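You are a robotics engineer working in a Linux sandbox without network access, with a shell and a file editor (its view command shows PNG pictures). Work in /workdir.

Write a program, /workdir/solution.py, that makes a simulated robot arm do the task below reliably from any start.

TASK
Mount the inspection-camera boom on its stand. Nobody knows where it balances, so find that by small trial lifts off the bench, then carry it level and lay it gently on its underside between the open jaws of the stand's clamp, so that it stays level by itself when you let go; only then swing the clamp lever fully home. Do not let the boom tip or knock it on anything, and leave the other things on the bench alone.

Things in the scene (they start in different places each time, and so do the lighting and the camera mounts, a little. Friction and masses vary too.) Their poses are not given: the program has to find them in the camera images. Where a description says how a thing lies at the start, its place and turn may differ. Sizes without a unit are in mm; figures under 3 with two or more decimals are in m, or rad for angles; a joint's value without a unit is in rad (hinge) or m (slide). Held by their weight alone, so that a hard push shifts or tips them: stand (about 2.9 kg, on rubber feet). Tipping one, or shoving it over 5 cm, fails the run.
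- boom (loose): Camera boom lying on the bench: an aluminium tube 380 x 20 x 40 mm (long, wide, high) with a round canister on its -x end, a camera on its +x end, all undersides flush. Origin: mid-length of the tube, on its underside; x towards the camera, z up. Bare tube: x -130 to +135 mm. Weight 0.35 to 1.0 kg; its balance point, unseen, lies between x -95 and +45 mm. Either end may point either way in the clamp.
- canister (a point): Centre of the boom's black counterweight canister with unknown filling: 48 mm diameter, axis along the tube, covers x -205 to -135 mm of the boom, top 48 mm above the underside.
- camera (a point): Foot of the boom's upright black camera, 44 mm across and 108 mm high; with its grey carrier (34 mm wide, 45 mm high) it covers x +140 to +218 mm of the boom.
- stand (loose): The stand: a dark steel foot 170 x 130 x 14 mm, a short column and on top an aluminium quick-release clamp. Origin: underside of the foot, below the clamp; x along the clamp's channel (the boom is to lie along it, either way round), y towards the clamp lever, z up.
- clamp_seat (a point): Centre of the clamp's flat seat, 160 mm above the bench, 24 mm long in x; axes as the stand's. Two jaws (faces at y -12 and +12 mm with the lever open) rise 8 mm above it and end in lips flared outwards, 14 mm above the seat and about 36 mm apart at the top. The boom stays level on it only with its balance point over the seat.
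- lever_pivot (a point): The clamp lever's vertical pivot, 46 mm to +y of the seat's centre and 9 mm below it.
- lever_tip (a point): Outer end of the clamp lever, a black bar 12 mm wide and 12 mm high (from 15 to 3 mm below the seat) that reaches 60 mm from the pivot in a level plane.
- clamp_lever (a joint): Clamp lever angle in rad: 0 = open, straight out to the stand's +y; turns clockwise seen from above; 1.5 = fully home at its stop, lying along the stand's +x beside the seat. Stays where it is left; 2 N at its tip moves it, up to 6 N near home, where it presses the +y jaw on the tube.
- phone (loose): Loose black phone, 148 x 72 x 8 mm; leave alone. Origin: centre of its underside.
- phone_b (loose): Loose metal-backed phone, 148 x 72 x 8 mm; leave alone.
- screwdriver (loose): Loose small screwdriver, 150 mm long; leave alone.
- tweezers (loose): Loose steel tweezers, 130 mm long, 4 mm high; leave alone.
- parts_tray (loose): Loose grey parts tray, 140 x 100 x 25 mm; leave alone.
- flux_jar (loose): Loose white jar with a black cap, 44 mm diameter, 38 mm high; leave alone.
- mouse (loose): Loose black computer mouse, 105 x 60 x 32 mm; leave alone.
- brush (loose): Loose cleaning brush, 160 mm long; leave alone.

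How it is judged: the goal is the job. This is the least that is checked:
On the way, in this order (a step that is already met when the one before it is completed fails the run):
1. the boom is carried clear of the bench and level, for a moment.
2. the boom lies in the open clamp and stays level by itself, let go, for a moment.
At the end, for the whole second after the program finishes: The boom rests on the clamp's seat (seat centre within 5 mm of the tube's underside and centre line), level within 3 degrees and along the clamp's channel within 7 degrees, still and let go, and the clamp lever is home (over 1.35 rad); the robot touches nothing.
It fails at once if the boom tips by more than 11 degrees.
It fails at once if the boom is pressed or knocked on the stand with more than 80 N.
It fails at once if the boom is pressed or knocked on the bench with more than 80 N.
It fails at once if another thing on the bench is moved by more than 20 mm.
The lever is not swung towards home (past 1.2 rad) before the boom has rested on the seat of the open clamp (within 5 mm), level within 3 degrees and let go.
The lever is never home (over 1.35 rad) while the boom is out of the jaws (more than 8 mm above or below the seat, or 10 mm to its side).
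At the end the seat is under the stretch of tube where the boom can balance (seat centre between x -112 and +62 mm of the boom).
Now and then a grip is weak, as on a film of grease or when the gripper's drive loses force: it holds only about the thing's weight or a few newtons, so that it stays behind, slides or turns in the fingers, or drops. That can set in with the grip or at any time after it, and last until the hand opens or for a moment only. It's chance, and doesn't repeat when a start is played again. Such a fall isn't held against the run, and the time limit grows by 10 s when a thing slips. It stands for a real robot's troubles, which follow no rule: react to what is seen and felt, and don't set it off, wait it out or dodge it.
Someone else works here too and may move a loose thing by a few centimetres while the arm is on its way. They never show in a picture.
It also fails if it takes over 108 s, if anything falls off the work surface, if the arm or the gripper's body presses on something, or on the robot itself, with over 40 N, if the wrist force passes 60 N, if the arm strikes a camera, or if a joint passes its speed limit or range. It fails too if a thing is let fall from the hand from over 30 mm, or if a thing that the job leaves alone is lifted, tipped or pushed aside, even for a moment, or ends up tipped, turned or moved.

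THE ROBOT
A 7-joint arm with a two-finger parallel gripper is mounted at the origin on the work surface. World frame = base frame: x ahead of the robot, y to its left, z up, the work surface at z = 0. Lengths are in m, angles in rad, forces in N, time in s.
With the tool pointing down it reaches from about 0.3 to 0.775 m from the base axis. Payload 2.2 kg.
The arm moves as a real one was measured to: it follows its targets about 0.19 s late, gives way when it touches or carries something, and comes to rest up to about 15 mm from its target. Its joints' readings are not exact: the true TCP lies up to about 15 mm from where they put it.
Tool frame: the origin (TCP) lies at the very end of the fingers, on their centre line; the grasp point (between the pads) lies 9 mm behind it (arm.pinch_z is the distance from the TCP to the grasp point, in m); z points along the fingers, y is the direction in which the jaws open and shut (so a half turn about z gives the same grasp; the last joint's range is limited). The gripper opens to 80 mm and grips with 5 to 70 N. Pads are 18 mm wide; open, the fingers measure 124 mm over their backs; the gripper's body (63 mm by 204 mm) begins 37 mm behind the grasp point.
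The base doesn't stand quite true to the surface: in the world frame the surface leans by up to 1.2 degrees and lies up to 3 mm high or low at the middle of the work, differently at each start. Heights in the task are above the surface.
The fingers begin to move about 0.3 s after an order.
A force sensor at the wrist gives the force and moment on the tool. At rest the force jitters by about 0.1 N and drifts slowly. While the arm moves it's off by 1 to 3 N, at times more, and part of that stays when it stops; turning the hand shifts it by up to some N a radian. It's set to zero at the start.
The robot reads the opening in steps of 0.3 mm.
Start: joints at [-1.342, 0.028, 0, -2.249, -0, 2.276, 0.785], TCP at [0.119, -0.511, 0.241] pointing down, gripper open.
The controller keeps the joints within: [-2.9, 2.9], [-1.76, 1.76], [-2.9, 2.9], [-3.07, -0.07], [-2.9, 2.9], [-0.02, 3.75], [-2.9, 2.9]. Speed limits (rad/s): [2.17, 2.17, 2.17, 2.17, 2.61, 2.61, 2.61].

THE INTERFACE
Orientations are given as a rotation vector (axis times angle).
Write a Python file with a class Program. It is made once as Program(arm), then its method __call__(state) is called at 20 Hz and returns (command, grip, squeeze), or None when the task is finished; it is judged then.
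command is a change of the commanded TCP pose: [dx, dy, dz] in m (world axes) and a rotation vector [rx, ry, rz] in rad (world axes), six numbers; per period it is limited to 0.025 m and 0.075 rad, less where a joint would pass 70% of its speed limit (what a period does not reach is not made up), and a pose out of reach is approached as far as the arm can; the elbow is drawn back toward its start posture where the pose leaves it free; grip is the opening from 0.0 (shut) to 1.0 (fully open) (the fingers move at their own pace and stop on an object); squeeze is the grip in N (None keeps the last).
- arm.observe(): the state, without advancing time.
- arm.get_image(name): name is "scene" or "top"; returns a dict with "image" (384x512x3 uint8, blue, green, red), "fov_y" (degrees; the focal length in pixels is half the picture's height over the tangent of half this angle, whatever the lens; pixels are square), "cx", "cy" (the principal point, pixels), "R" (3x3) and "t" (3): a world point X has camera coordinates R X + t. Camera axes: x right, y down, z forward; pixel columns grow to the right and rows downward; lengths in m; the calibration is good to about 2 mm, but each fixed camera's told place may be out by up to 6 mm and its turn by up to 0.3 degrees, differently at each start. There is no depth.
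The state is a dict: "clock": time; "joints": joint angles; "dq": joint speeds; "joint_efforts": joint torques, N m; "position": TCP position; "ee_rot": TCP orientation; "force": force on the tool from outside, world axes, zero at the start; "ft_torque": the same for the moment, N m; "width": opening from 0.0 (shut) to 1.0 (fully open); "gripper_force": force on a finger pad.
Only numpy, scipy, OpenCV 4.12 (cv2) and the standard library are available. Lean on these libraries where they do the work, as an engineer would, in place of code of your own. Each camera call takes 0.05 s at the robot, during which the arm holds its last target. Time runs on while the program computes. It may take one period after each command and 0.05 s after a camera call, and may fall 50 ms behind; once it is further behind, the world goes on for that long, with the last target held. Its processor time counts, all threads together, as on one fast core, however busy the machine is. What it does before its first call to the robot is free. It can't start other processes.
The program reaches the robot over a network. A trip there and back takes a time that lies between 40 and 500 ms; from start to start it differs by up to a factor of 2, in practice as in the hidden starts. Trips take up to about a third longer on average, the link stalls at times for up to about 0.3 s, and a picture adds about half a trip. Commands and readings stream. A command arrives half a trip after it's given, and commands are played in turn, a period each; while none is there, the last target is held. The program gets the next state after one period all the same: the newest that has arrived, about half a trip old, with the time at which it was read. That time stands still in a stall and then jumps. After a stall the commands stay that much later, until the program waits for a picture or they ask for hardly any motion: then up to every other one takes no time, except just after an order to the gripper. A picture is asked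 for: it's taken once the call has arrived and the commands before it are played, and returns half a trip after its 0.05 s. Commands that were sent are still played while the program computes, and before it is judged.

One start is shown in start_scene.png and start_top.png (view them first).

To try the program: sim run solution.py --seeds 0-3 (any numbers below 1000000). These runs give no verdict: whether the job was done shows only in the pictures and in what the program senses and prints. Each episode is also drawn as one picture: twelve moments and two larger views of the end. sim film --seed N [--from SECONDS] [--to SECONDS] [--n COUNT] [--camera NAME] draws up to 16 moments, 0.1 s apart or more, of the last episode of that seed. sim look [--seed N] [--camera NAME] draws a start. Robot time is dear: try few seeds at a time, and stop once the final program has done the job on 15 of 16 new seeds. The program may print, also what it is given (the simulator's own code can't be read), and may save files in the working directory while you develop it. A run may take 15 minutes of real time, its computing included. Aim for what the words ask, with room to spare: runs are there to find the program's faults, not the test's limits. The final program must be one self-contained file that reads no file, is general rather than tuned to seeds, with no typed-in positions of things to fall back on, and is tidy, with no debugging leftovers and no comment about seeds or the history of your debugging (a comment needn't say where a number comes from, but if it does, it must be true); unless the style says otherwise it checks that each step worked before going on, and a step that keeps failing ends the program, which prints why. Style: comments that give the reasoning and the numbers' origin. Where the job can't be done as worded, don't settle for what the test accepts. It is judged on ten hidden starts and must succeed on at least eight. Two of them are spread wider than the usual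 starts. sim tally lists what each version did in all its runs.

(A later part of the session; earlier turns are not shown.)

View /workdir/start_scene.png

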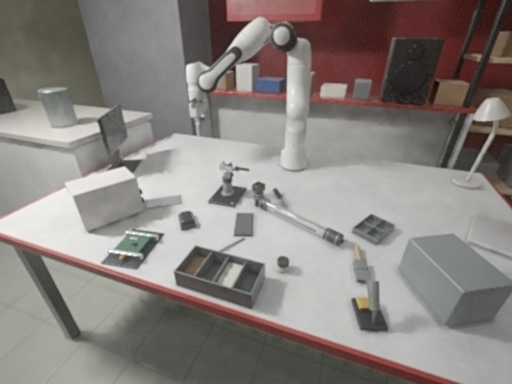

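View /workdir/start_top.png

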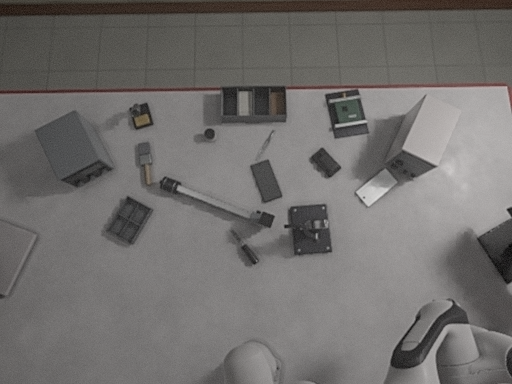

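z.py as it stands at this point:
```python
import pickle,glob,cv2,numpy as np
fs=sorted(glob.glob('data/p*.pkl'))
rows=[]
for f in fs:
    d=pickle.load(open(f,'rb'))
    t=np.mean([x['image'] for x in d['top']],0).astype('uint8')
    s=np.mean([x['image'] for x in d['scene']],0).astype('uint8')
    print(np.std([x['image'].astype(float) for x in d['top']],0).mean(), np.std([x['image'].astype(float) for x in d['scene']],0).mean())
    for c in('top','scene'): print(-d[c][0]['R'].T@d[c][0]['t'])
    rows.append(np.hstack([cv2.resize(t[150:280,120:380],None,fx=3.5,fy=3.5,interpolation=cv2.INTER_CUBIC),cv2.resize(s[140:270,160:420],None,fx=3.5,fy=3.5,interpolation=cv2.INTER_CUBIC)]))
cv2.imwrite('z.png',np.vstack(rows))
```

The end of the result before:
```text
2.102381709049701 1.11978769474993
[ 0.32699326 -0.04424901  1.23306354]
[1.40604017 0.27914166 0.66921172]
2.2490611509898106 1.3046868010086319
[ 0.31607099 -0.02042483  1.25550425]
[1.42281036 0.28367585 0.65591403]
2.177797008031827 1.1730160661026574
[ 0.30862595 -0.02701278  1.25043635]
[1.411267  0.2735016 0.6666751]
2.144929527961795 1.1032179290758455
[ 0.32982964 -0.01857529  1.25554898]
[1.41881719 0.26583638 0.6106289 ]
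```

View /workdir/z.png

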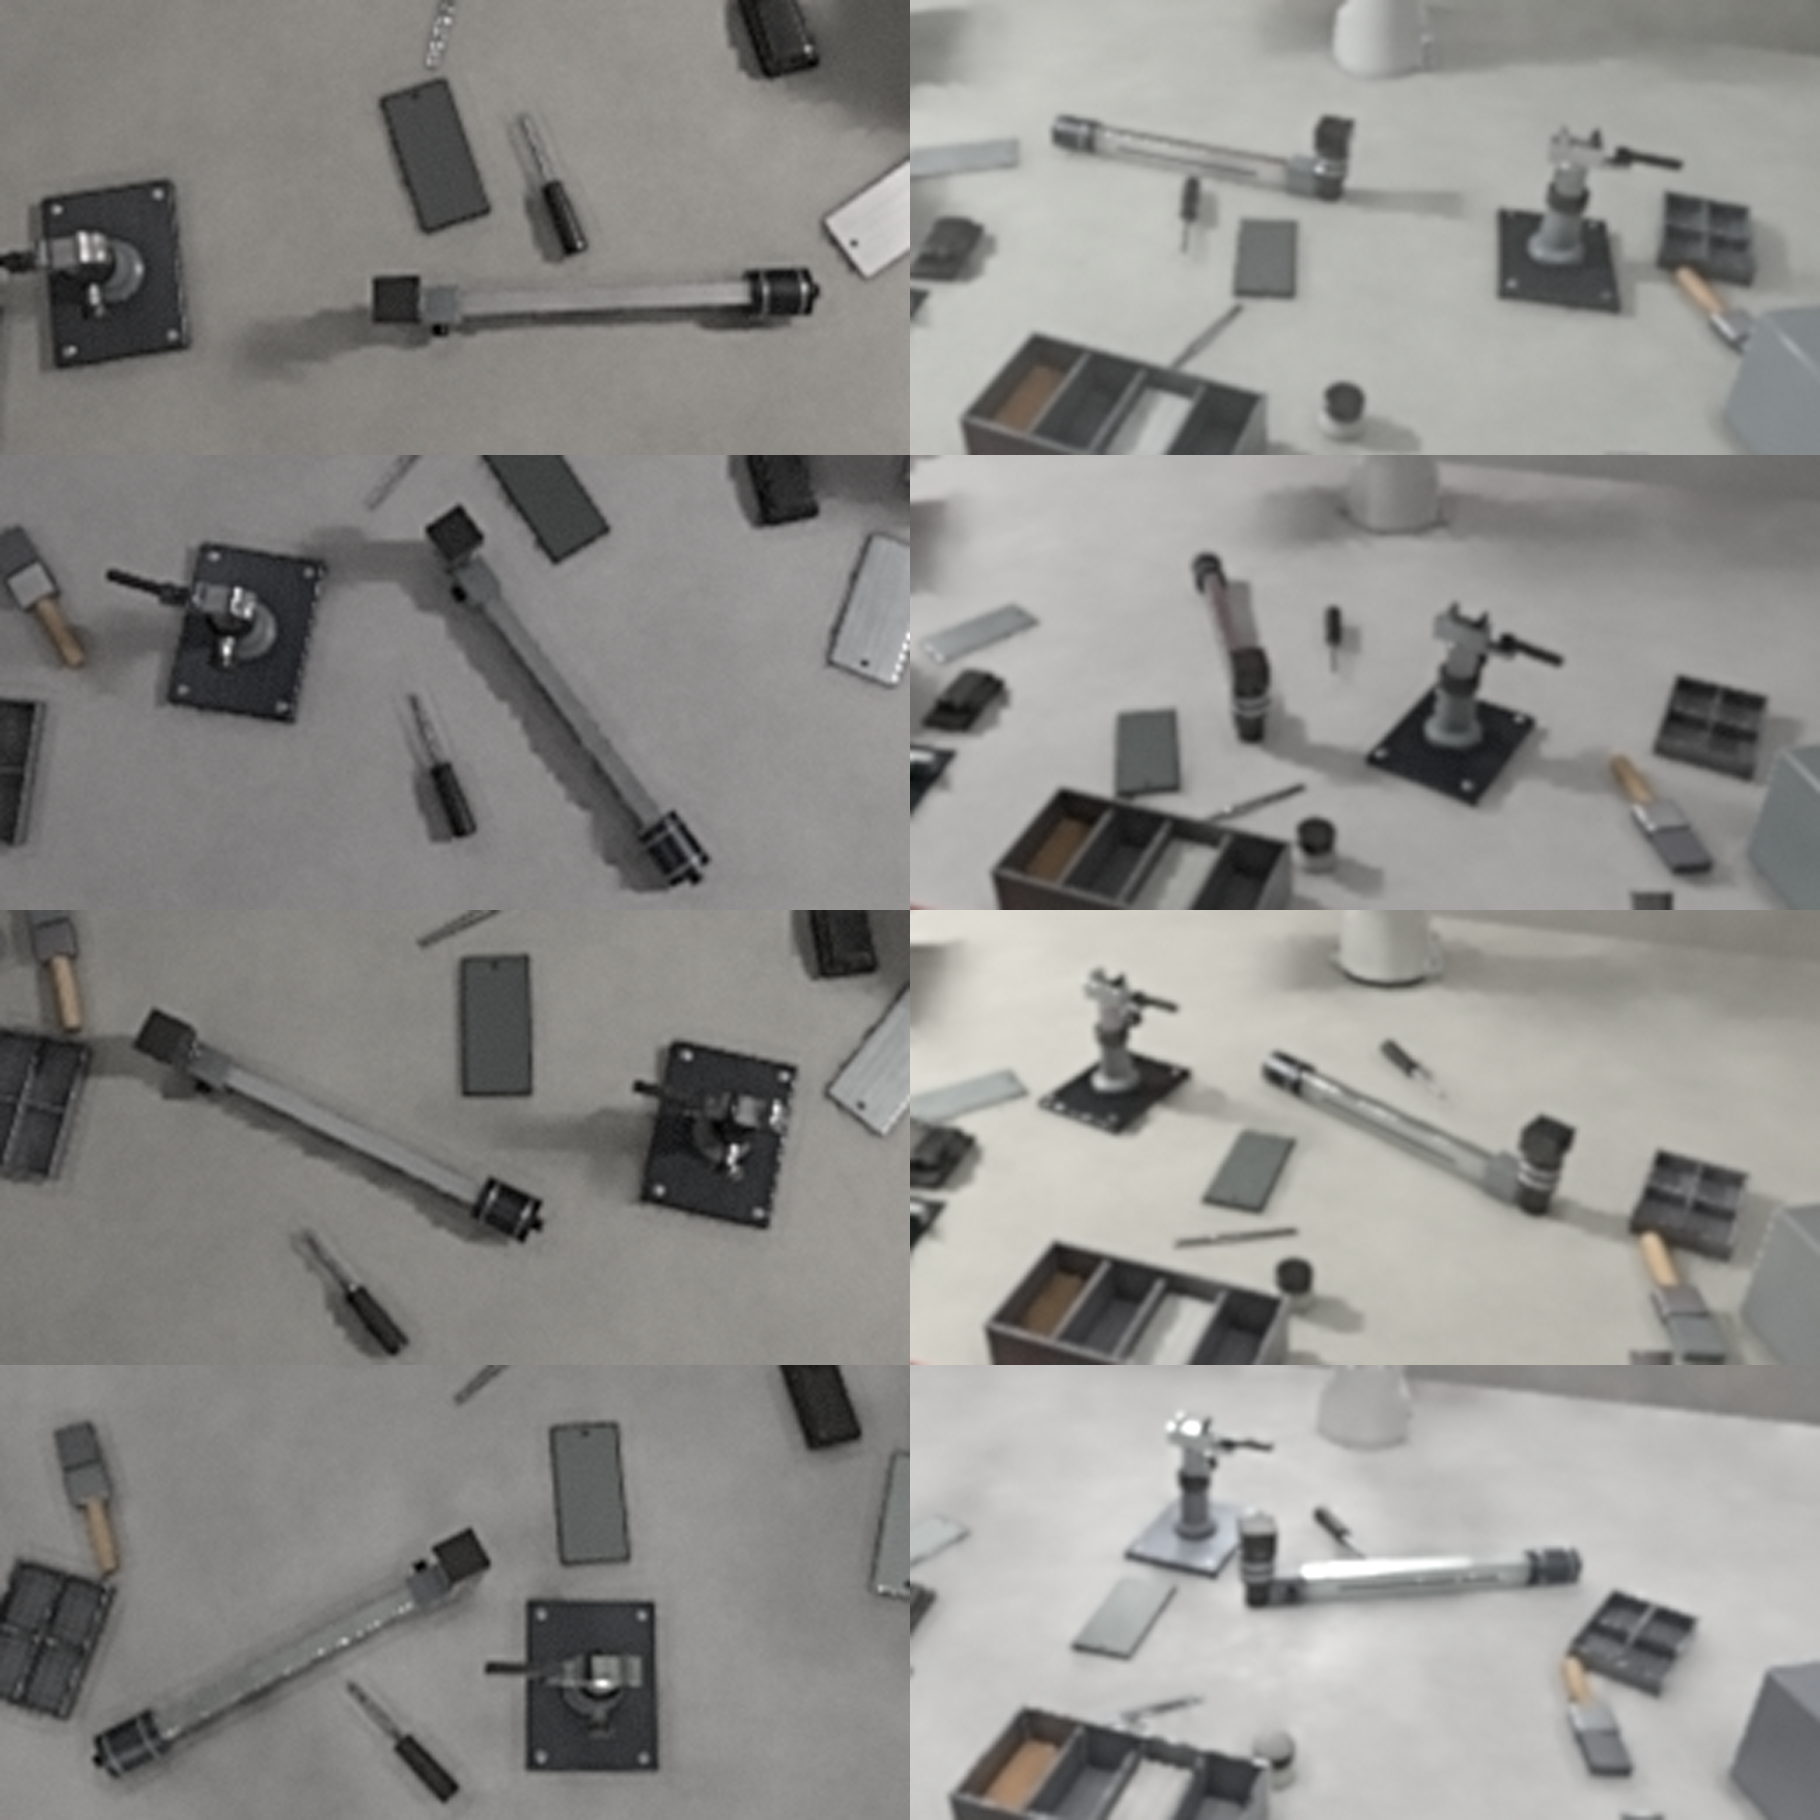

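```bash
cd /workdir; cat > probe.py <<'E'
import numpy as np, cv2, pickle, time, os
class Program:
    def __init__(s, arm):
        s.arm=arm; s.n=0
    def __call__(s, st):
        d={'st':st}
        for c in ('top','scene'):
            d[c]=[s.arm.get_image(c)]
        print(s.arm.observe()['clock'])
        pickle.dump(d,open('data/q_%d.pkl'%(time.time()*1e3%1e9),'wb'))
        return None
E
sim run probe.py --seeds 4-19 | grep -v peaks | tr '\n' ' '; cat > z.py <<'E'
import pickle,glob,cv2,numpy as np
fs=sorted(glob.glob('data/q*.pkl'))
T=[pickle.load(open(f,'rb')) for f in fs]
cv2.imwrite('z.png',np.vstack([np.hstack([cv2.resize(d['top'][0]['image'][70:330,80:430],None,fx=1.4,fy=1.4) for d in T[i*4:i*4+4]]) for i in range(4)]))
cv2.imwrite('z2.png',np.vstack([np.hstack([cv2.resize(d['scene'][0]['image'][110:310,130:450],None,fx=1.5,fy=1.5) for d in T[i*4:i*4+4]]) for i in range(4)]))
E
python3 z.py
```

View /workdir/z.png

View /workdir/z2.png

```text
seed 4: ran (2.44 s)   printed:     0.9833 seed 5: ran (2.28 s)   printed:     0.8667 seed 6: ran (2.13 s)   printed:     0.7167 seed 7: ran (2.02 s)   printed:     0.625 seed 8: ran (2.34 s)   printed:     0.875 seed 9: ran (2.48 s)   printed:     1.0333 seed 10: ran (2.13 s)   printed:     0.7167 seed 11: ran (2.48 s)   printed:     0.9583 seed 12: ran (2.19 s)   printed:     0.7583 seed 13: ran (2.37 s)   printed:     0.9 seed 14: ran (2.37 s)   printed:     0.8583 seed 15: ran (2.11 s)   printed:     0.675 seed 16: ran (2.01 s)   printed:     0.6083 seed 17: ran (2.32 s)   printed:     0.8667 seed 18: ran (2.11 s)   printed:     0.6917 seed 19: ran (2.0 s)   printed:     0.6083 16 run
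```

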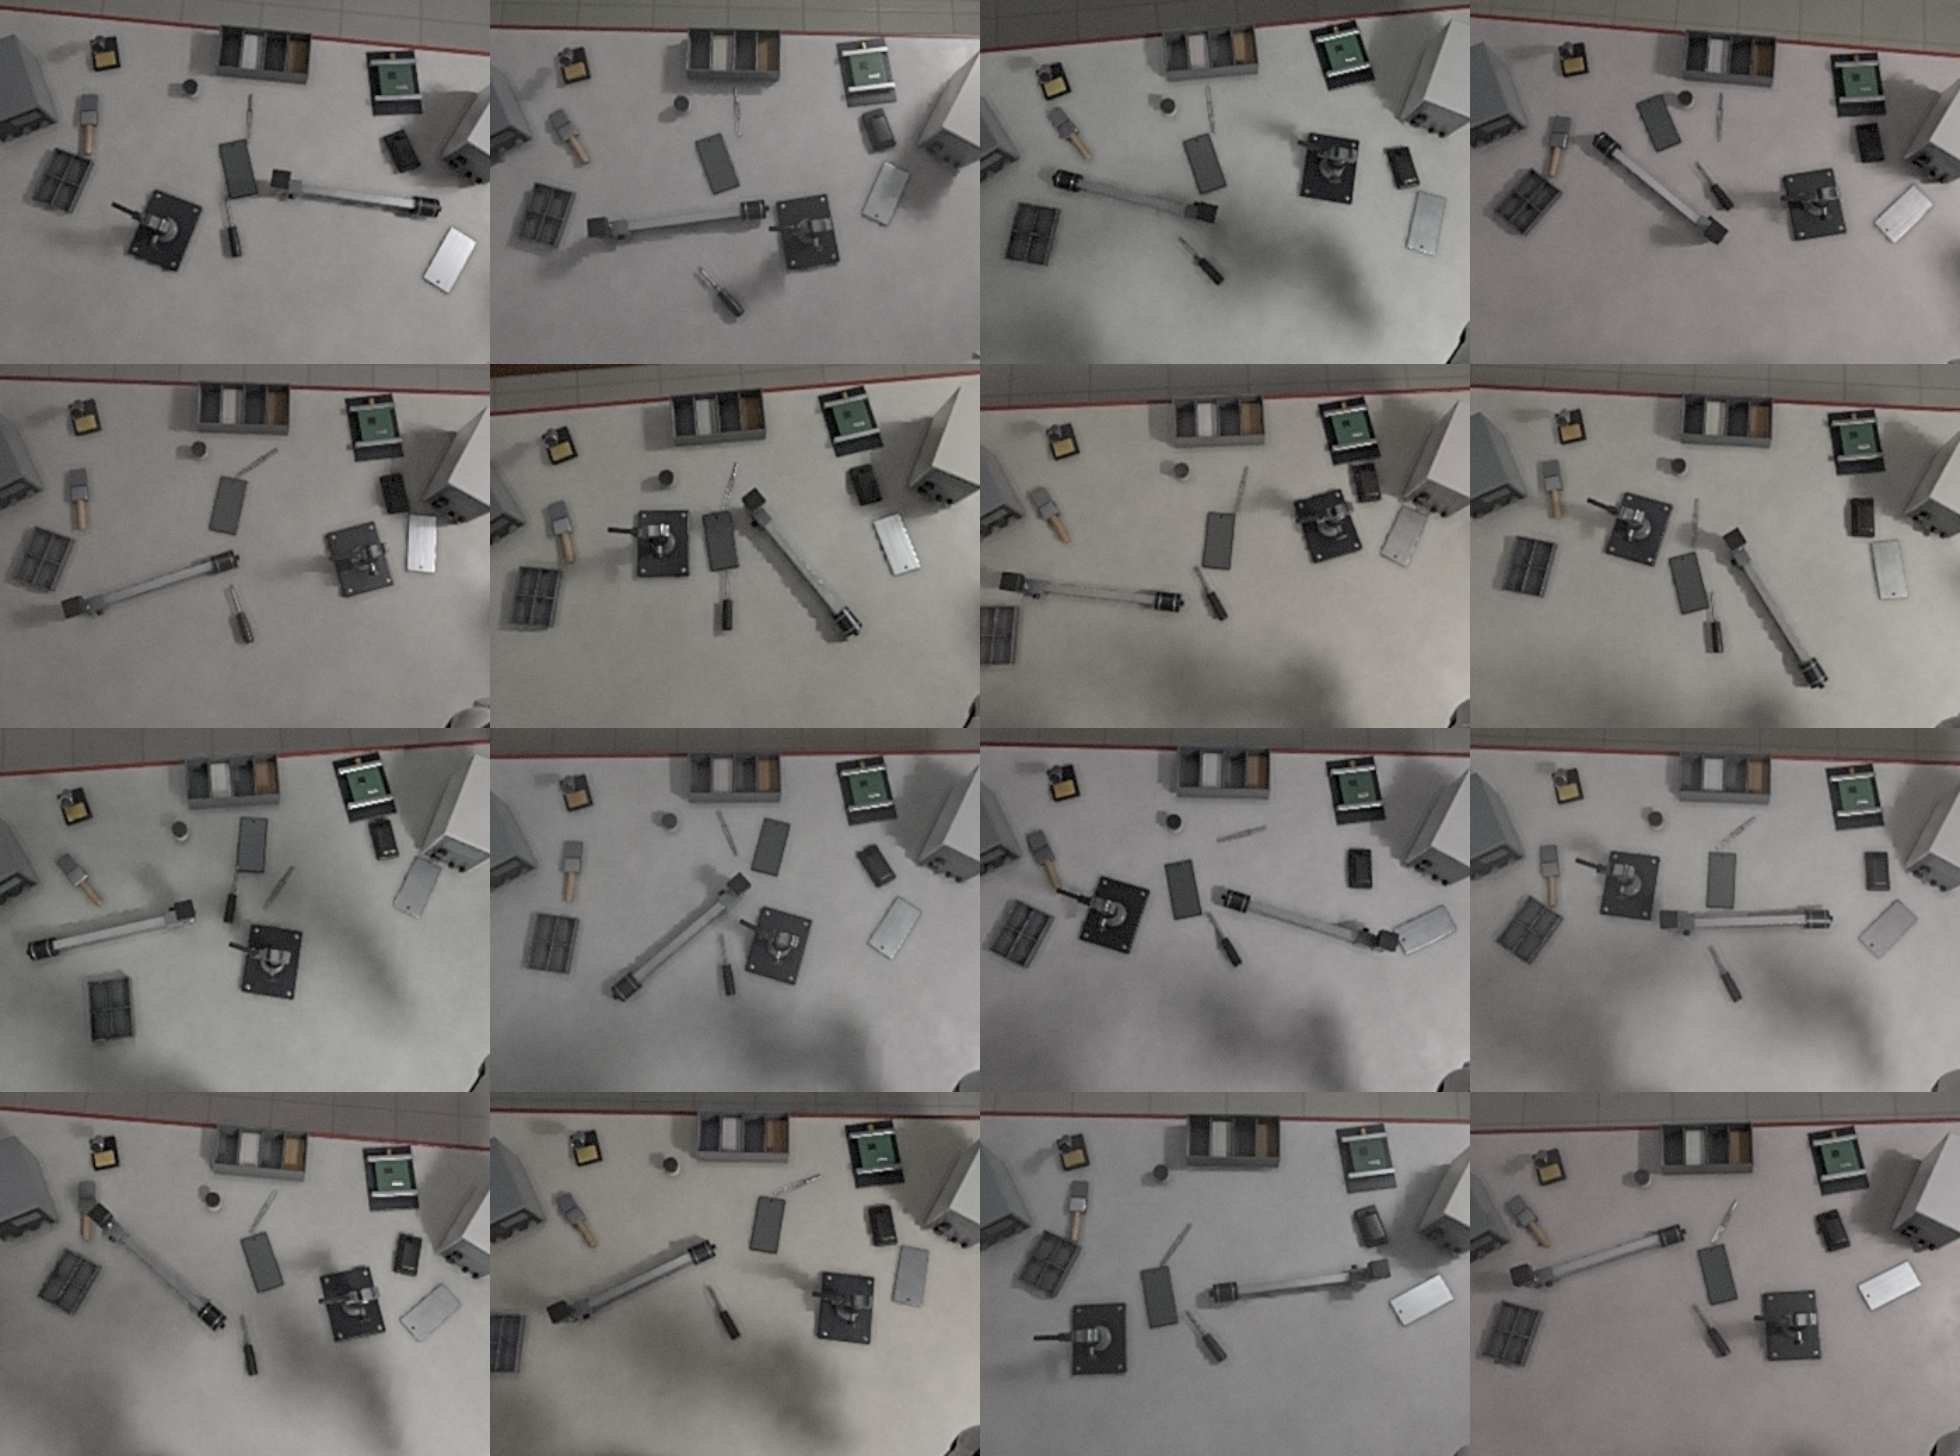

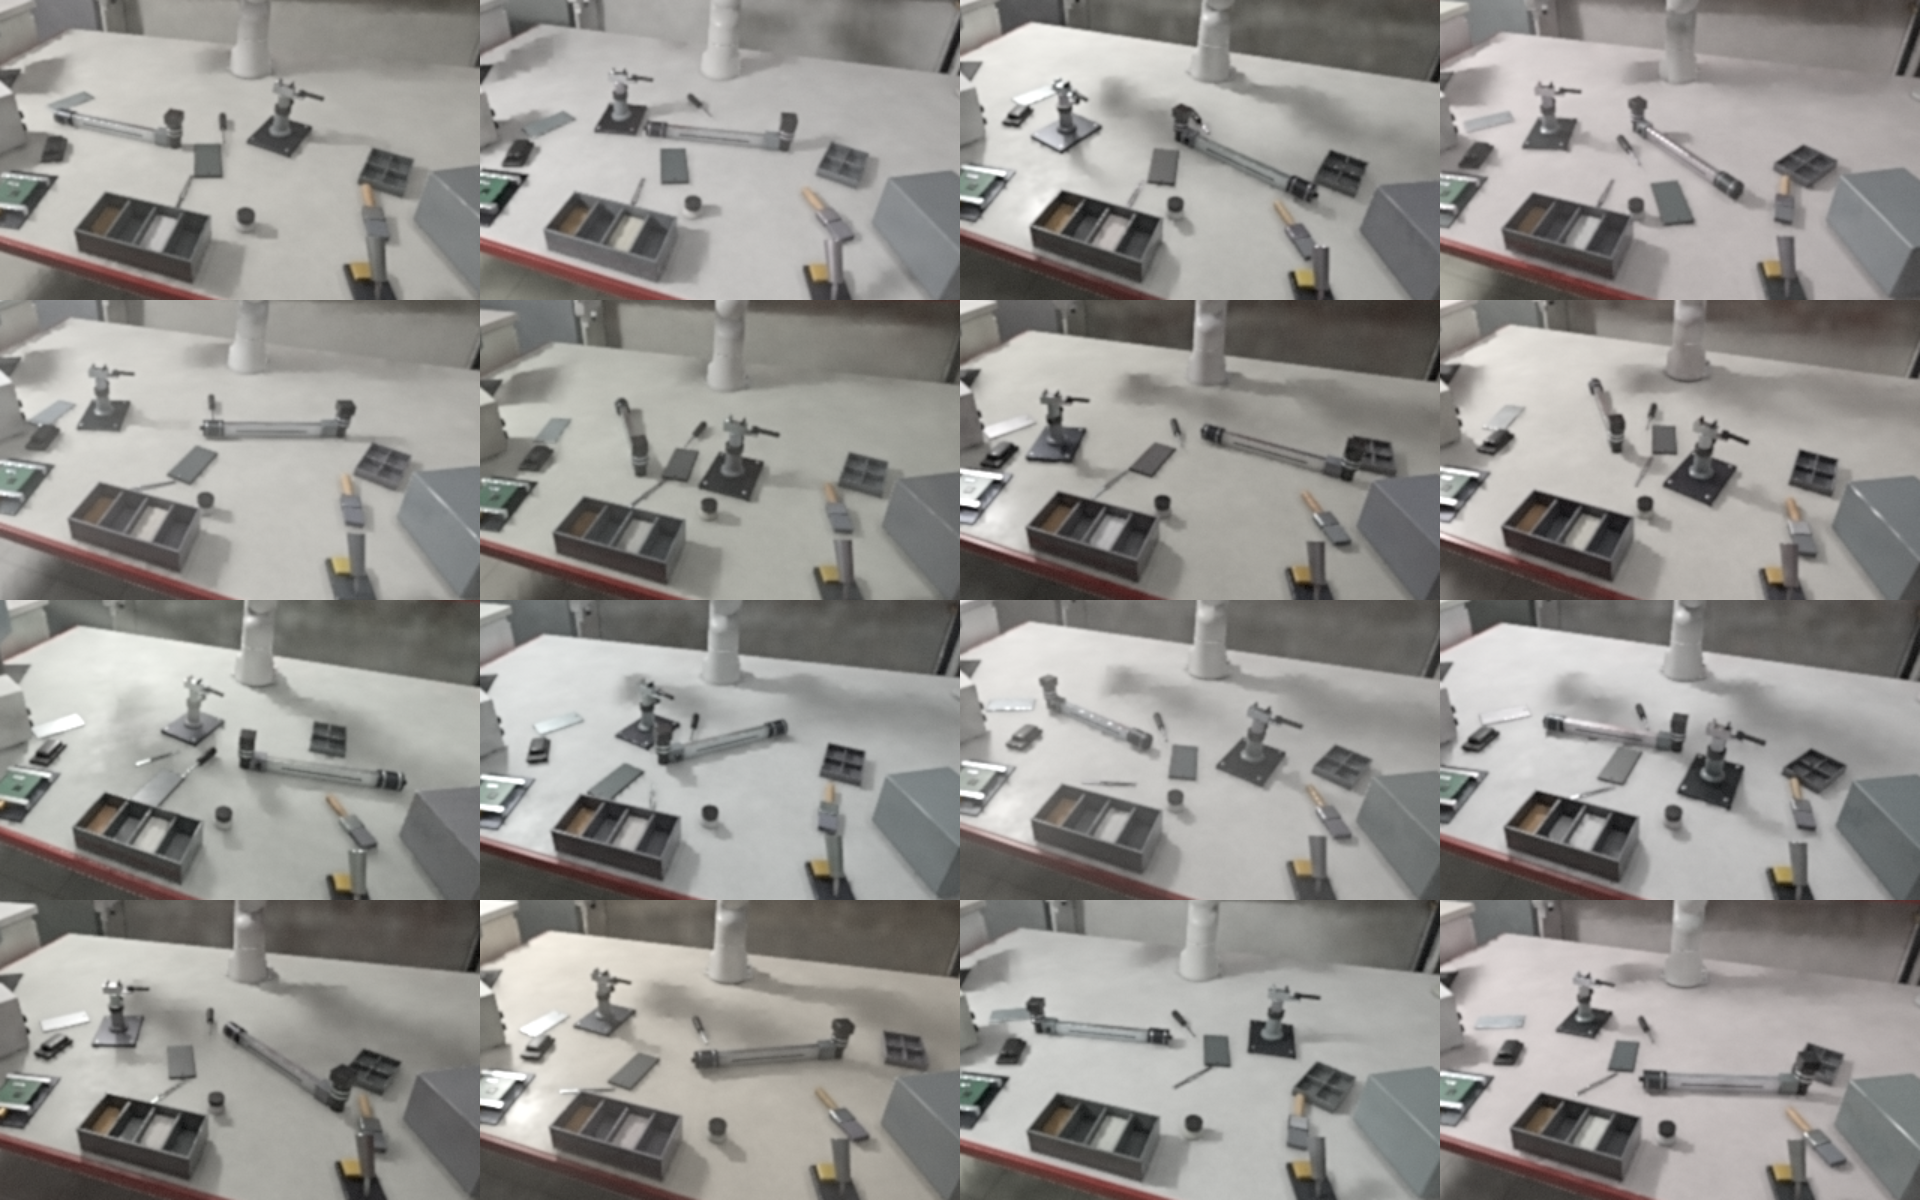

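```bash
cd /workdir; cat > exp1.py <<'E'
import numpy as np, cv2, pickle, time
from scipy.spatial.transform import Rotation as Rot
def down(yaw): return Rot.from_euler('z',yaw)*Rot.from_euler('x',np.pi)
class Program:
    def __init__(s, arm):
        s.arm=arm; s.g=s.run(); s.log=[]; s.pics=[]; s.grip=1.; s.p=None
    def __call__(s, st):
        s.st=st
        if s.p is None: s.p=st['position'].copy(); s.R=Rot.from_rotvec(st['ee_rot'])
        try: c=next(s.g)
        except StopIteration:
            pickle.dump((s.log,s.pics),open('data/e1_%d.pkl'%(time.time()*1e3%1e9),'wb')); return None
        s.log.append(dict(st,cp=s.p.copy(),cR=s.R.as_rotvec(),grip=s.grip))
        return c,s.grip,40
    def move(s,p,R,T):
        p0,R0=s.p.copy(),s.R; rv=(R*R0.inv()).as_rotvec(); n=int(T*20); a0=0
        for i in range(1,n+1):
            u=i/n; a=u**3*(10-15*u+6*u*u)
            s.p=p0+(np.array(p)-p0)*a; s.R=Rot.from_rotvec(rv*a)*R0
            yield np.r_[(np.array(p)-p0)*(a-a0),rv*(a-a0)]; a0=a
    def wait(s,T):
        for i in range(int(T*20)): yield np.zeros(6)
    def snap(s):
        s.pics.append((s.st,s.arm.get_image('top'),s.arm.get_image('scene')))
    def run(s):
        s.snap()
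        yield from s.move([.45,-.25,.3],down(-1.3),2.5); yield from s.wait(1.5); s.snap()
        yield from s.move([.45,-.25,.23],down(0),2); yield from s.wait(1.5); s.snap()
        s.grip=0.25; yield from s.wait(1.5); s.snap()
        for d in ([0,0,.01],[0,0,-.01],[0.005,0,0],[0,.005,0],[-.005,0,0],[0,-.005,0]):
            yield from s.move(s.p+d,s.R,.5); yield from s.wait(1.2)
        yield from s.move([.55,.2,.23],down(0),2.5); yield from s.wait(1.5); s.snap()
        yield from s.move([.5,.2,.23],down(1.4),2); yield from s.wait(1.5); s.snap()
        s.grip=1; yield from s.wait(1.5); s.snap()
        yield from s.move([.38,0.05,.23],down(1.4),1.5)
        yield from s.move([.38,0.05,.12],down(1.4),1.5); yield from s.wait(1.5); s.snap()
        yield from s.move([.38,0.05,.10],down(1.4),3); yield from s.wait(1.5)
        yield from s.move([.38,0.05,.12],down(1.4),3); yield from s.wait(1.5)
E
sim run exp1.py --seeds 0; cat > plot.py <<'E'
import numpy as np,cv2
def plot(t,panels,fn,W=1800,H=200):
    out=[]
    for name,Y in panels:
        Y=np.asarray(Y,float).reshape(len(t),-1); im=np.full((H,W,3),255,'uint8'); lo,hi=np.nanmin(Y),np.nanmax(Y)+1e-9
        X=lambda x:((x-t[0])/(t[-1]-t[0])*(W-70)+65); F=lambda y:H-8-(y-lo)/(hi-lo)*(H-16)
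        for s in np.arange(np.ceil(t[0]),t[-1],1 if t[-1]-t[0]<45 else 2):
            cv2.line(im,(int(X(s)),0),(int(X(s)),H),(230,)*3); cv2.putText(im,'%d'%s,(int(X(s)),H-2),0,.35,(0,0,0))
        for v in np.linspace(lo,hi,5):
            cv2.line(im,(60,int(F(v))),(W,int(F(v))),(230,)*3); cv2.putText(im,'%.4g'%v,(0,int(F(v))+4),0,.4,(0,0,0))
        for k in range(Y.shape[1]):
            cv2.polylines(im,[np.c_[X(t),F(Y[:,k])].astype('int32')],False,[(0,0,220),(0,160,0),(220,0,0),(0,0,0)][k%4],1,cv2.LINE_AA)
        cv2.putText(im,name,(70,14),0,.5,(0,0,0)); im[-1]=0; out.append(im)
    cv2.imwrite(fn,np.vstack(out))
E
cat > a1.py <<'E'
import pickle,glob,numpy as np,cv2
from plot import plot
from scipy.spatial.transform import Rotation as Rot
L,P=pickle.load(open(sorted(glob.glob('data/e1*'))[-1],'rb'))
g=lambda k:np.array([l[k] for l in L]); t=g('clock')
er=(Rot.from_rotvec(g('ee_rot'))*Rot.from_rotvec(g('cR')).inv()).as_rotvec()
plot(t,[('p',g('position')),('err mm',np.clip((g('position')-g('cp'))*1e3,-15,15)),('rot err deg',np.clip(np.degrees(er),-3,3)),('F',g('force')),('T',g('ft_torque')),('w',np.c_[g('width'),g('grip')])],'z.png')
cv2.imwrite('z2.png',np.vstack([np.hstack([np.vstack([cv2.resize(p[1]['image'][100:330,100:420],None,fx=1.5,fy=1.5),cv2.resize(p[2]['image'][30:260,130:450],None,fx=1.5,fy=1.5)]) for p in P[i*4:i*4+4]]) for i in range(2)]))
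E
python3 a1.py
```

View /workdir/z.png

View /workdir/z2.png

```text
seed 0: ran (49.43 s)
  peaks (forces smoothed over 0.04 s; joint_speed as a share of its limit): {'wrist_N': 9.56, 'joint_speed': 0.48}
seed 0 drawn, picture: /workdir/pics/film_21_0.png
1 run
```

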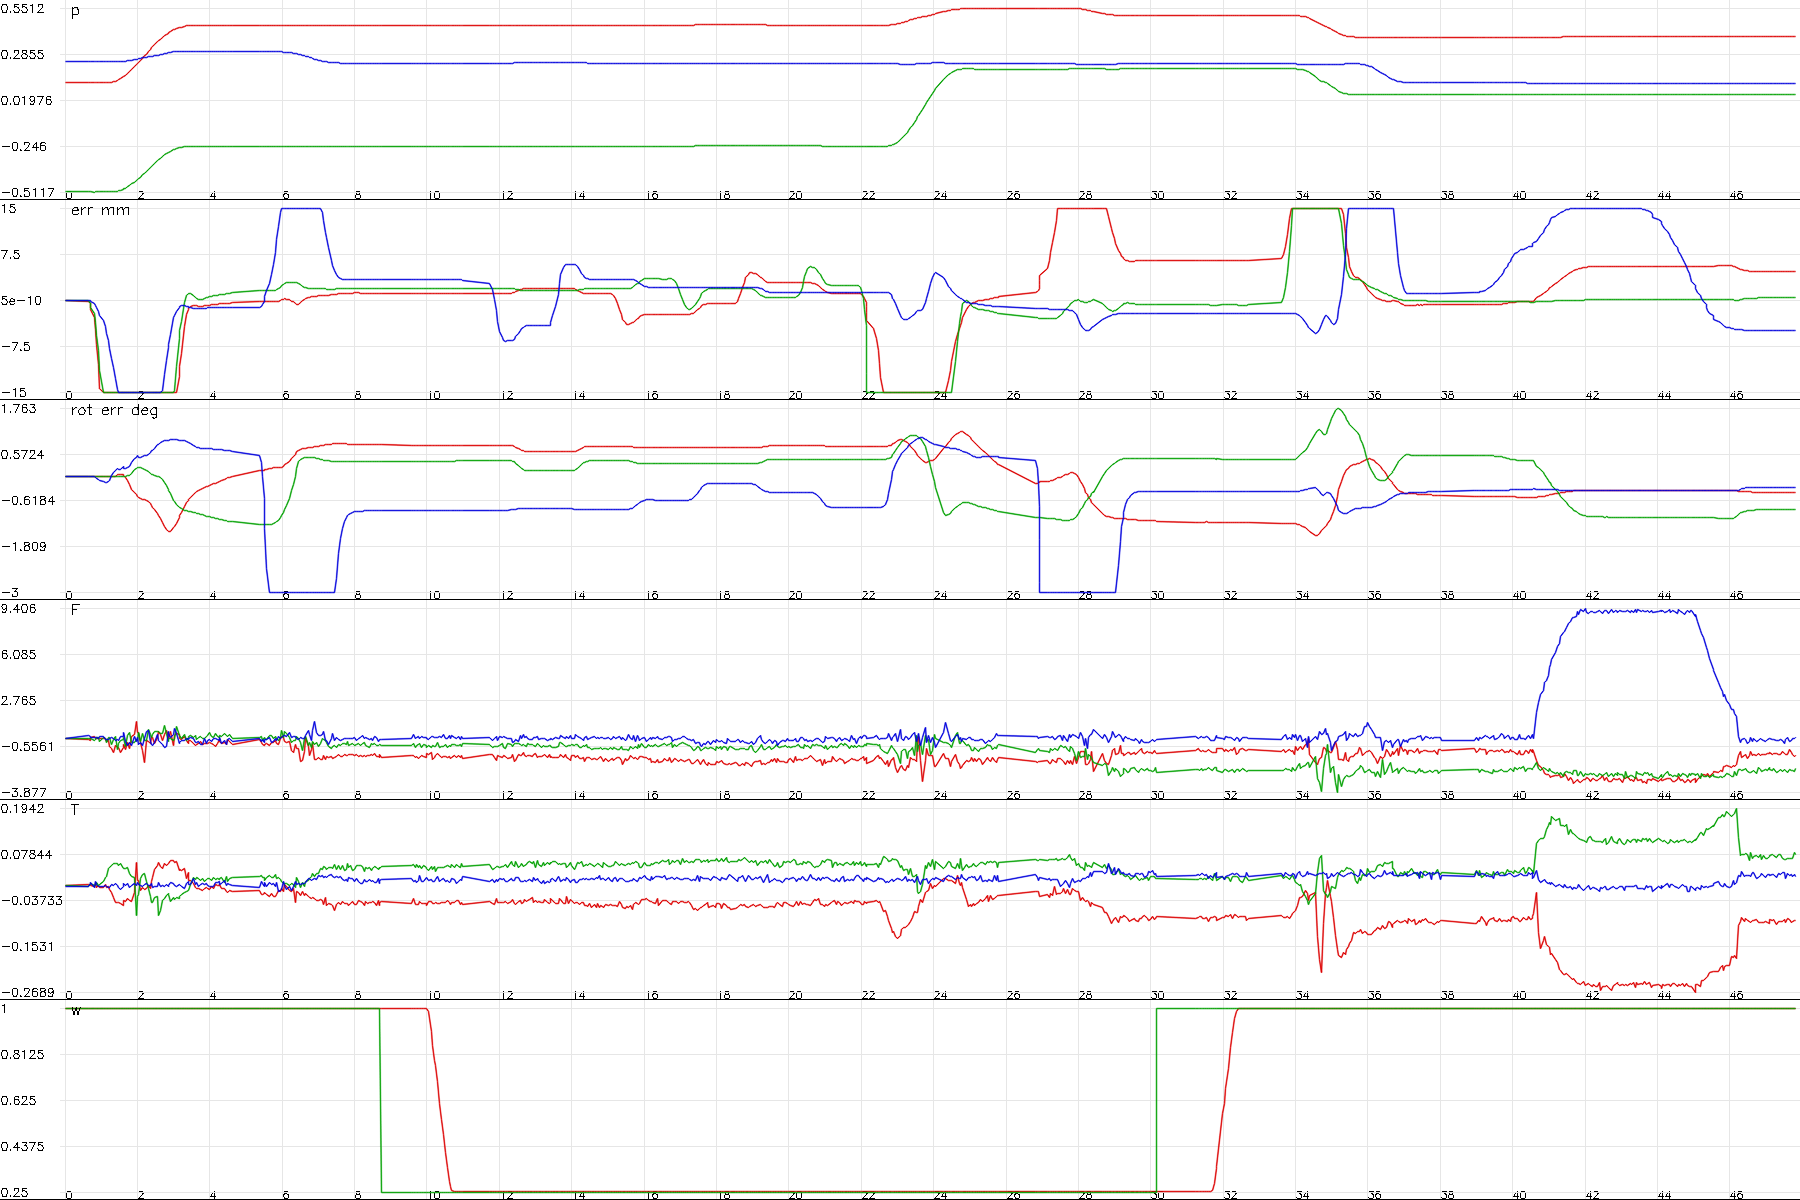

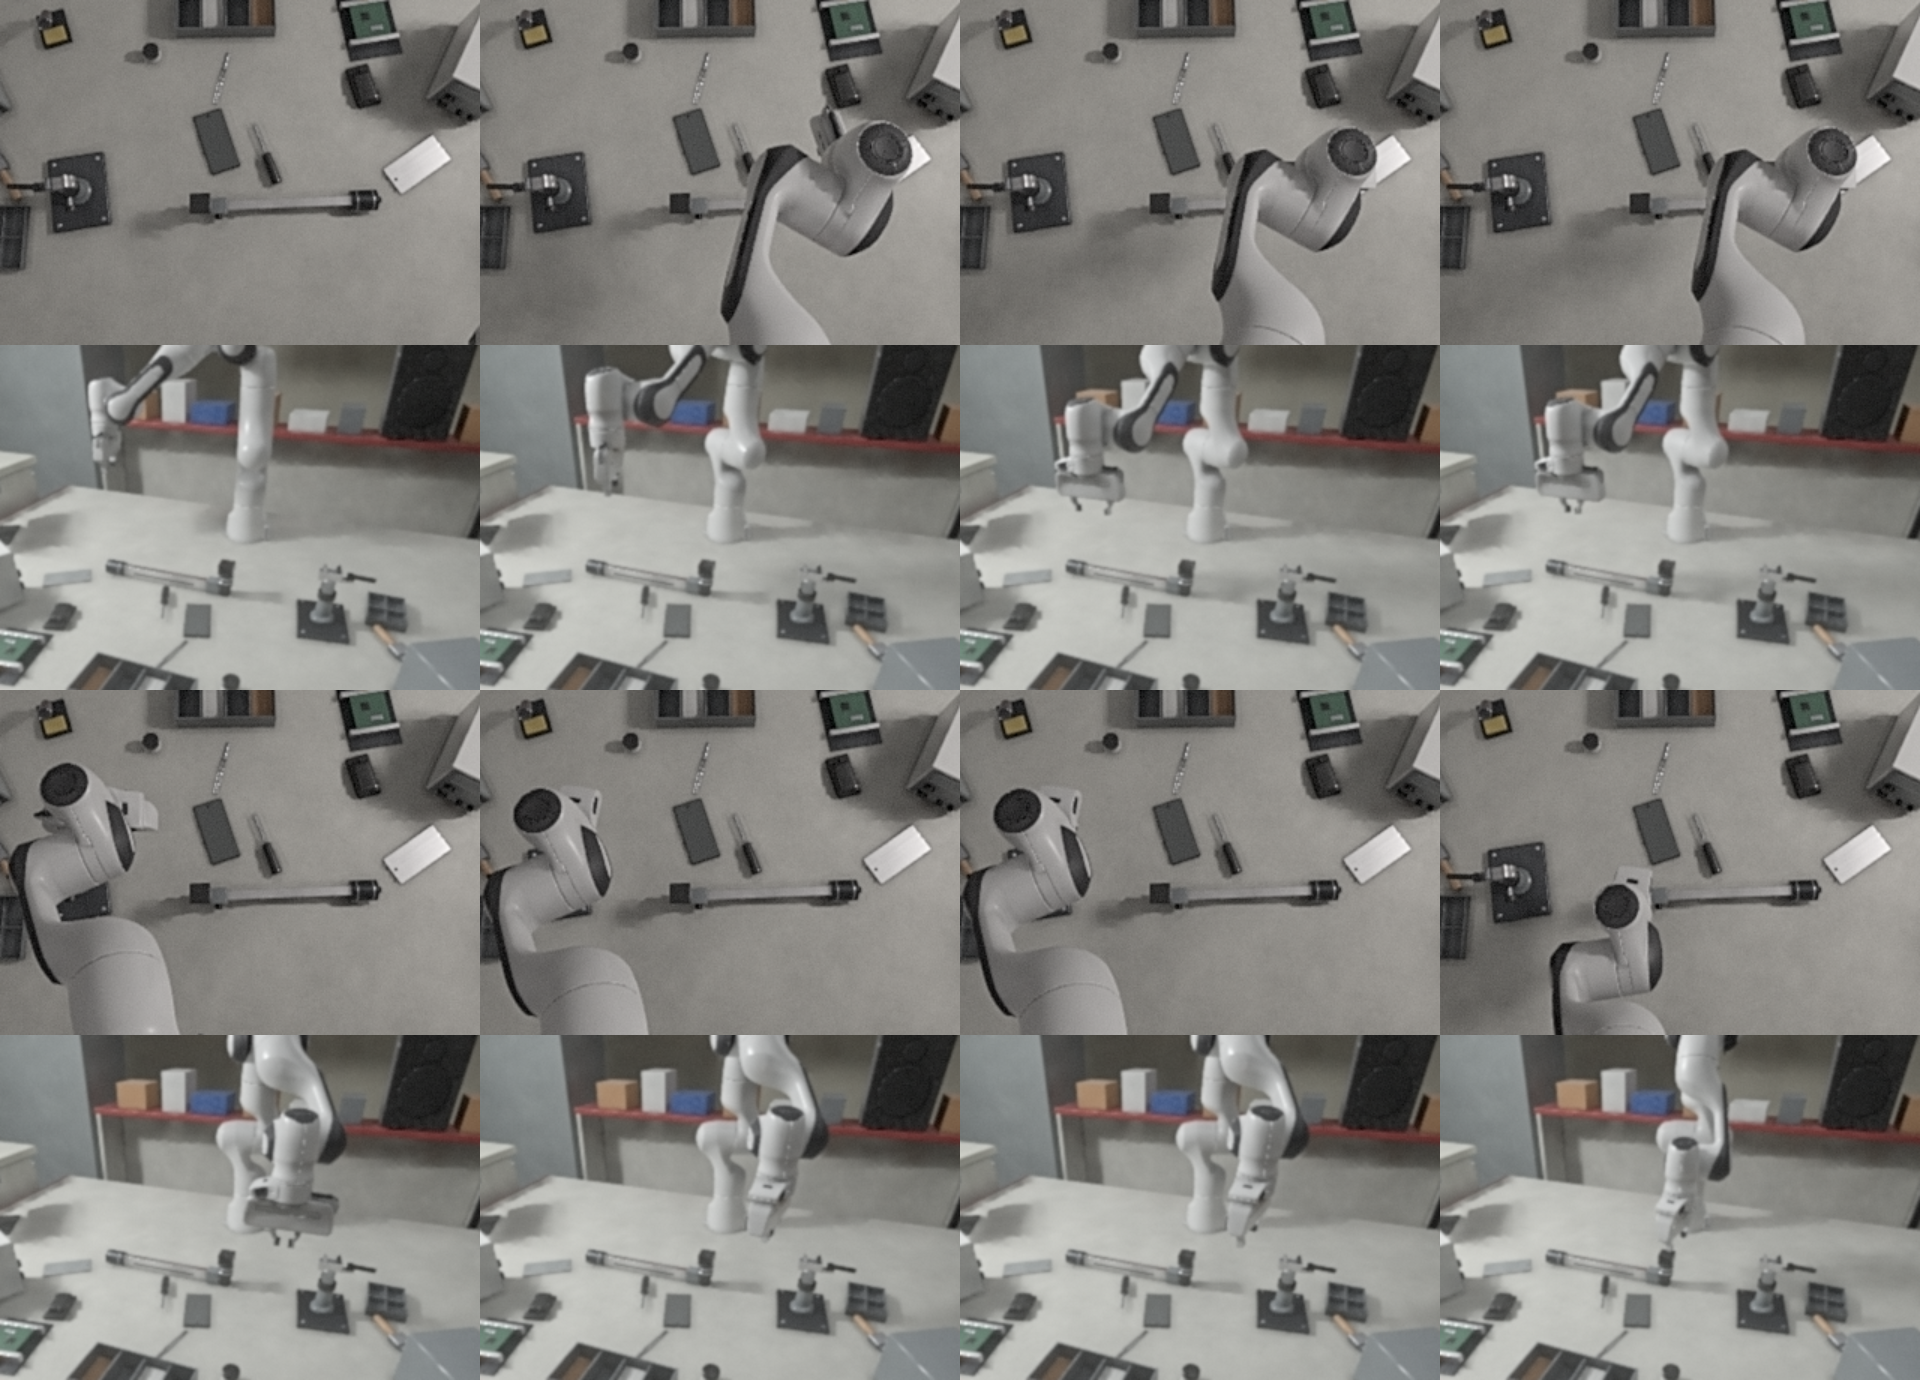

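View /workdir/pics/film_21_0.png

```bash
cd /workdir; sim look --seed 0 --camera foo; cat > geo.py <<'E'
import numpy as np
from scipy.spatial.transform import Rotation as Rot
DH=[(0,.333,0),(0,0,-np.pi/2),(0,.316,np.pi/2),(.0825,0,np.pi/2),(-.0825,.384,-np.pi/2),(0,0,np.pi/2),(.088,0,np.pi/2)]
def fk(q):
    T=np.eye(4); o=[]
    for (a,d,al),t in zip(DH,q):
        c,s,ca,sa=np.cos(t),np.sin(t),np.cos(al),np.sin(al)
        T=T@np.array([[c,-s,0,a],[s*ca,c*ca,-sa,-d*sa],[s*sa,c*sa,ca,d*ca],[0,0,0,1]]); o.append(T)
    return o
def proj(c,X):
    Y=X@c['R'].T+c['t']; f=192/np.tan(np.radians(c['fov_y']/2))
    return Y[...,:2]/Y[...,2:]*f+[c['cx'],c['cy']]
E
cat > a2.py <<'E'
import pickle,glob,numpy as np,cv2
from geo import *
L,P=pickle.load(open(sorted(glob.glob('data/e1*'))[-1],'rb'))
rows=[]
for st,top,sc in P:
    T=fk(st['joints'])[-1]
    print(np.round(T[:3,:3].T@(st['position']-T[:3,3]),4), np.round(Rot.from_matrix(T[:3,:3].T@Rot.from_rotvec(st['ee_rot']).as_matrix()).as_rotvec(),4))
    r=[]
    for c,X in ((top,T[:3,3]-.08*T[:3,2]),(sc,T[:3,3]-.08*T[:3,2]),(sc,st['position'])):
        u=proj(c,X); k=5 if c is top else 7
        M=np.array([[k,0,120-k*u[0]],[0,k,120-k*u[1]]]); im=cv2.warpAffine(c['image'],M,(240,240),flags=cv2.INTER_CUBIC); cv2.circle(im,(120,120),2,(0,0,255),-1); r.append(im)
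    rows.append(np.vstack(r))
cv2.imwrite('z.png',np.hstack(rows))
# straightness of the red bench edge
for f in sorted(glob.glob('data/p*'))[:4]:
    d=pickle.load(open(f,'rb'))
    for c,rng in(('top',(50,130)),('scene',(200,384))):
        im=np.mean([x['image'] for x in d[c]],0); red=np.clip(im[...,2]-im[...,1]-15,0,None)[rng[0]:rng[1]]
        xs=np.where(red.sum(0)>30)[0]; xs=xs[(xs>20)&(xs<440)]; ys=(red[:,xs]*np.arange(*rng)[:,None]).sum(0)/red[:,xs].sum(0)
        for i in range(5):
            p=np.polyfit((xs-256)/200,ys,2); e=abs(np.polyval(p,(xs-256)/200)-ys); k=e<max(.4,2.5*np.median(e)); xs,ys=xs[k],ys[k]
        print(c,p,len(xs))
E
python3 a2.py
```

View /workdir/z.png

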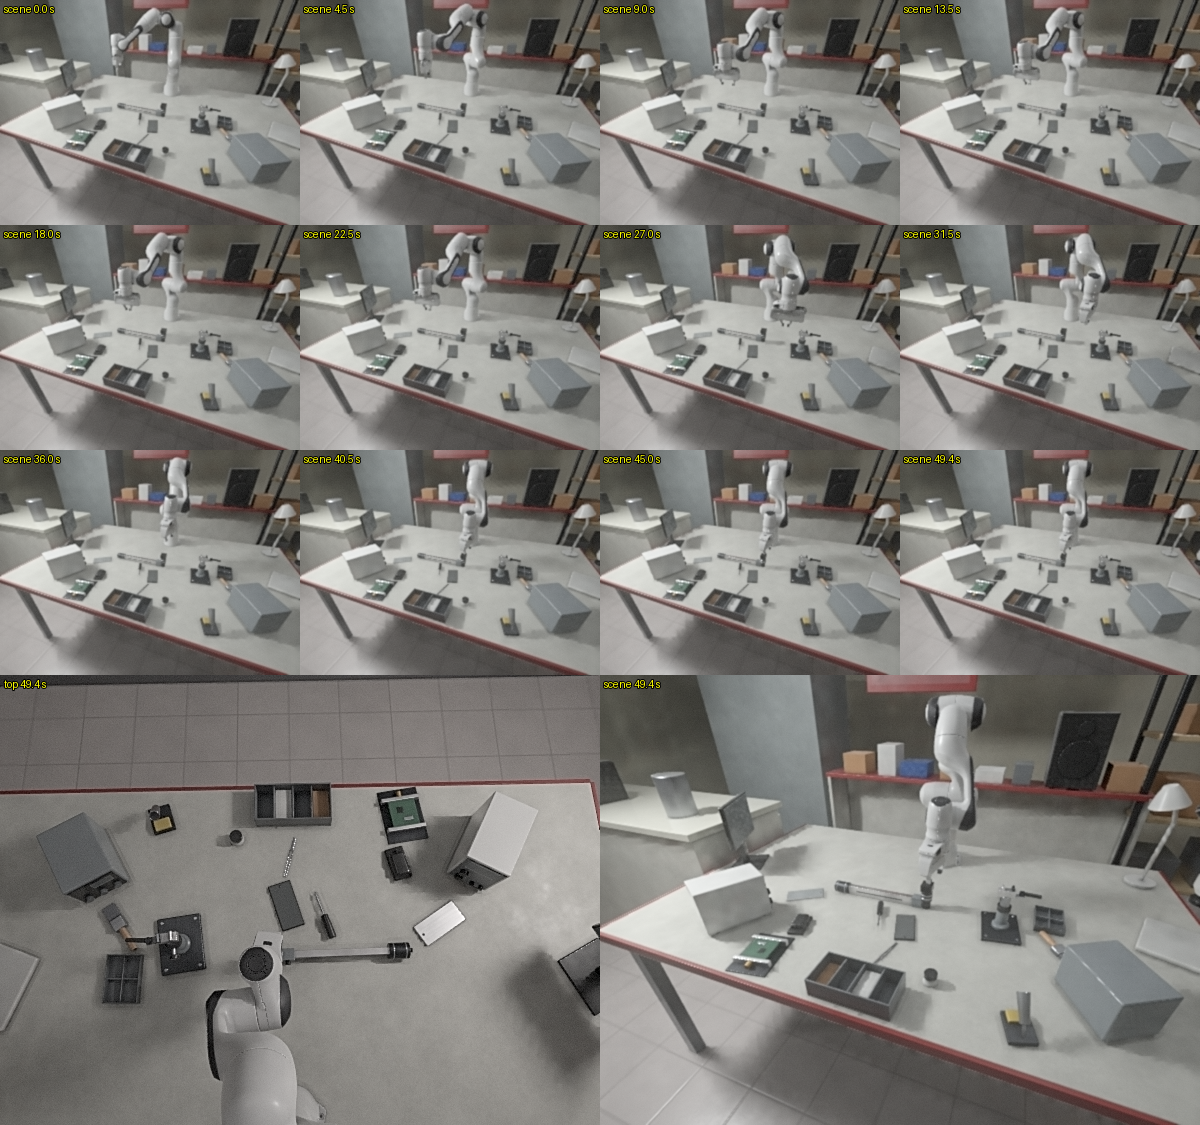

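```text
[-0.     -0.      0.2192] [ 0.     -0.     -0.7854]
[-0.     -0.      0.2192] [ 0.     -0.     -0.7854]
[-0.     -0.      0.2192] [ 0.      0.     -0.7854]
[-0.     -0.      0.2192] [ 0.      0.     -0.7854]
[-0.     -0.      0.2192] [ 0.     -0.     -0.7854]
[ 0.     -0.      0.2192] [ 0.      0.     -0.7854]
[ 0.     -0.      0.2192] [ 0.      0.     -0.7854]
[ 0.     -0.      0.2192] [ 0.      0.     -0.7854]
top [-5.97936463e-02 -4.00068380e+00  9.00290913e+01] 205
scene [-7.95787944e-02  6.77259674e+01  3.07653981e+02] 334
top [-6.02312650e-02 -1.77238085e+01  9.19537310e+01] 196
scene [-2.33204499e-01  6.20271342e+01  3.02394988e+02] 367
top [-0.31169468  3.7010883  85.56761564] 141
scene [1.67522425e-01 6.27746053e+01 3.02909535e+02] 325
top [ 72.33333435  25.28993678 105.18422301] 11
scene [ -0.46855411  60.18975602 310.58748725] 380
refused: cameras: scene, top
```

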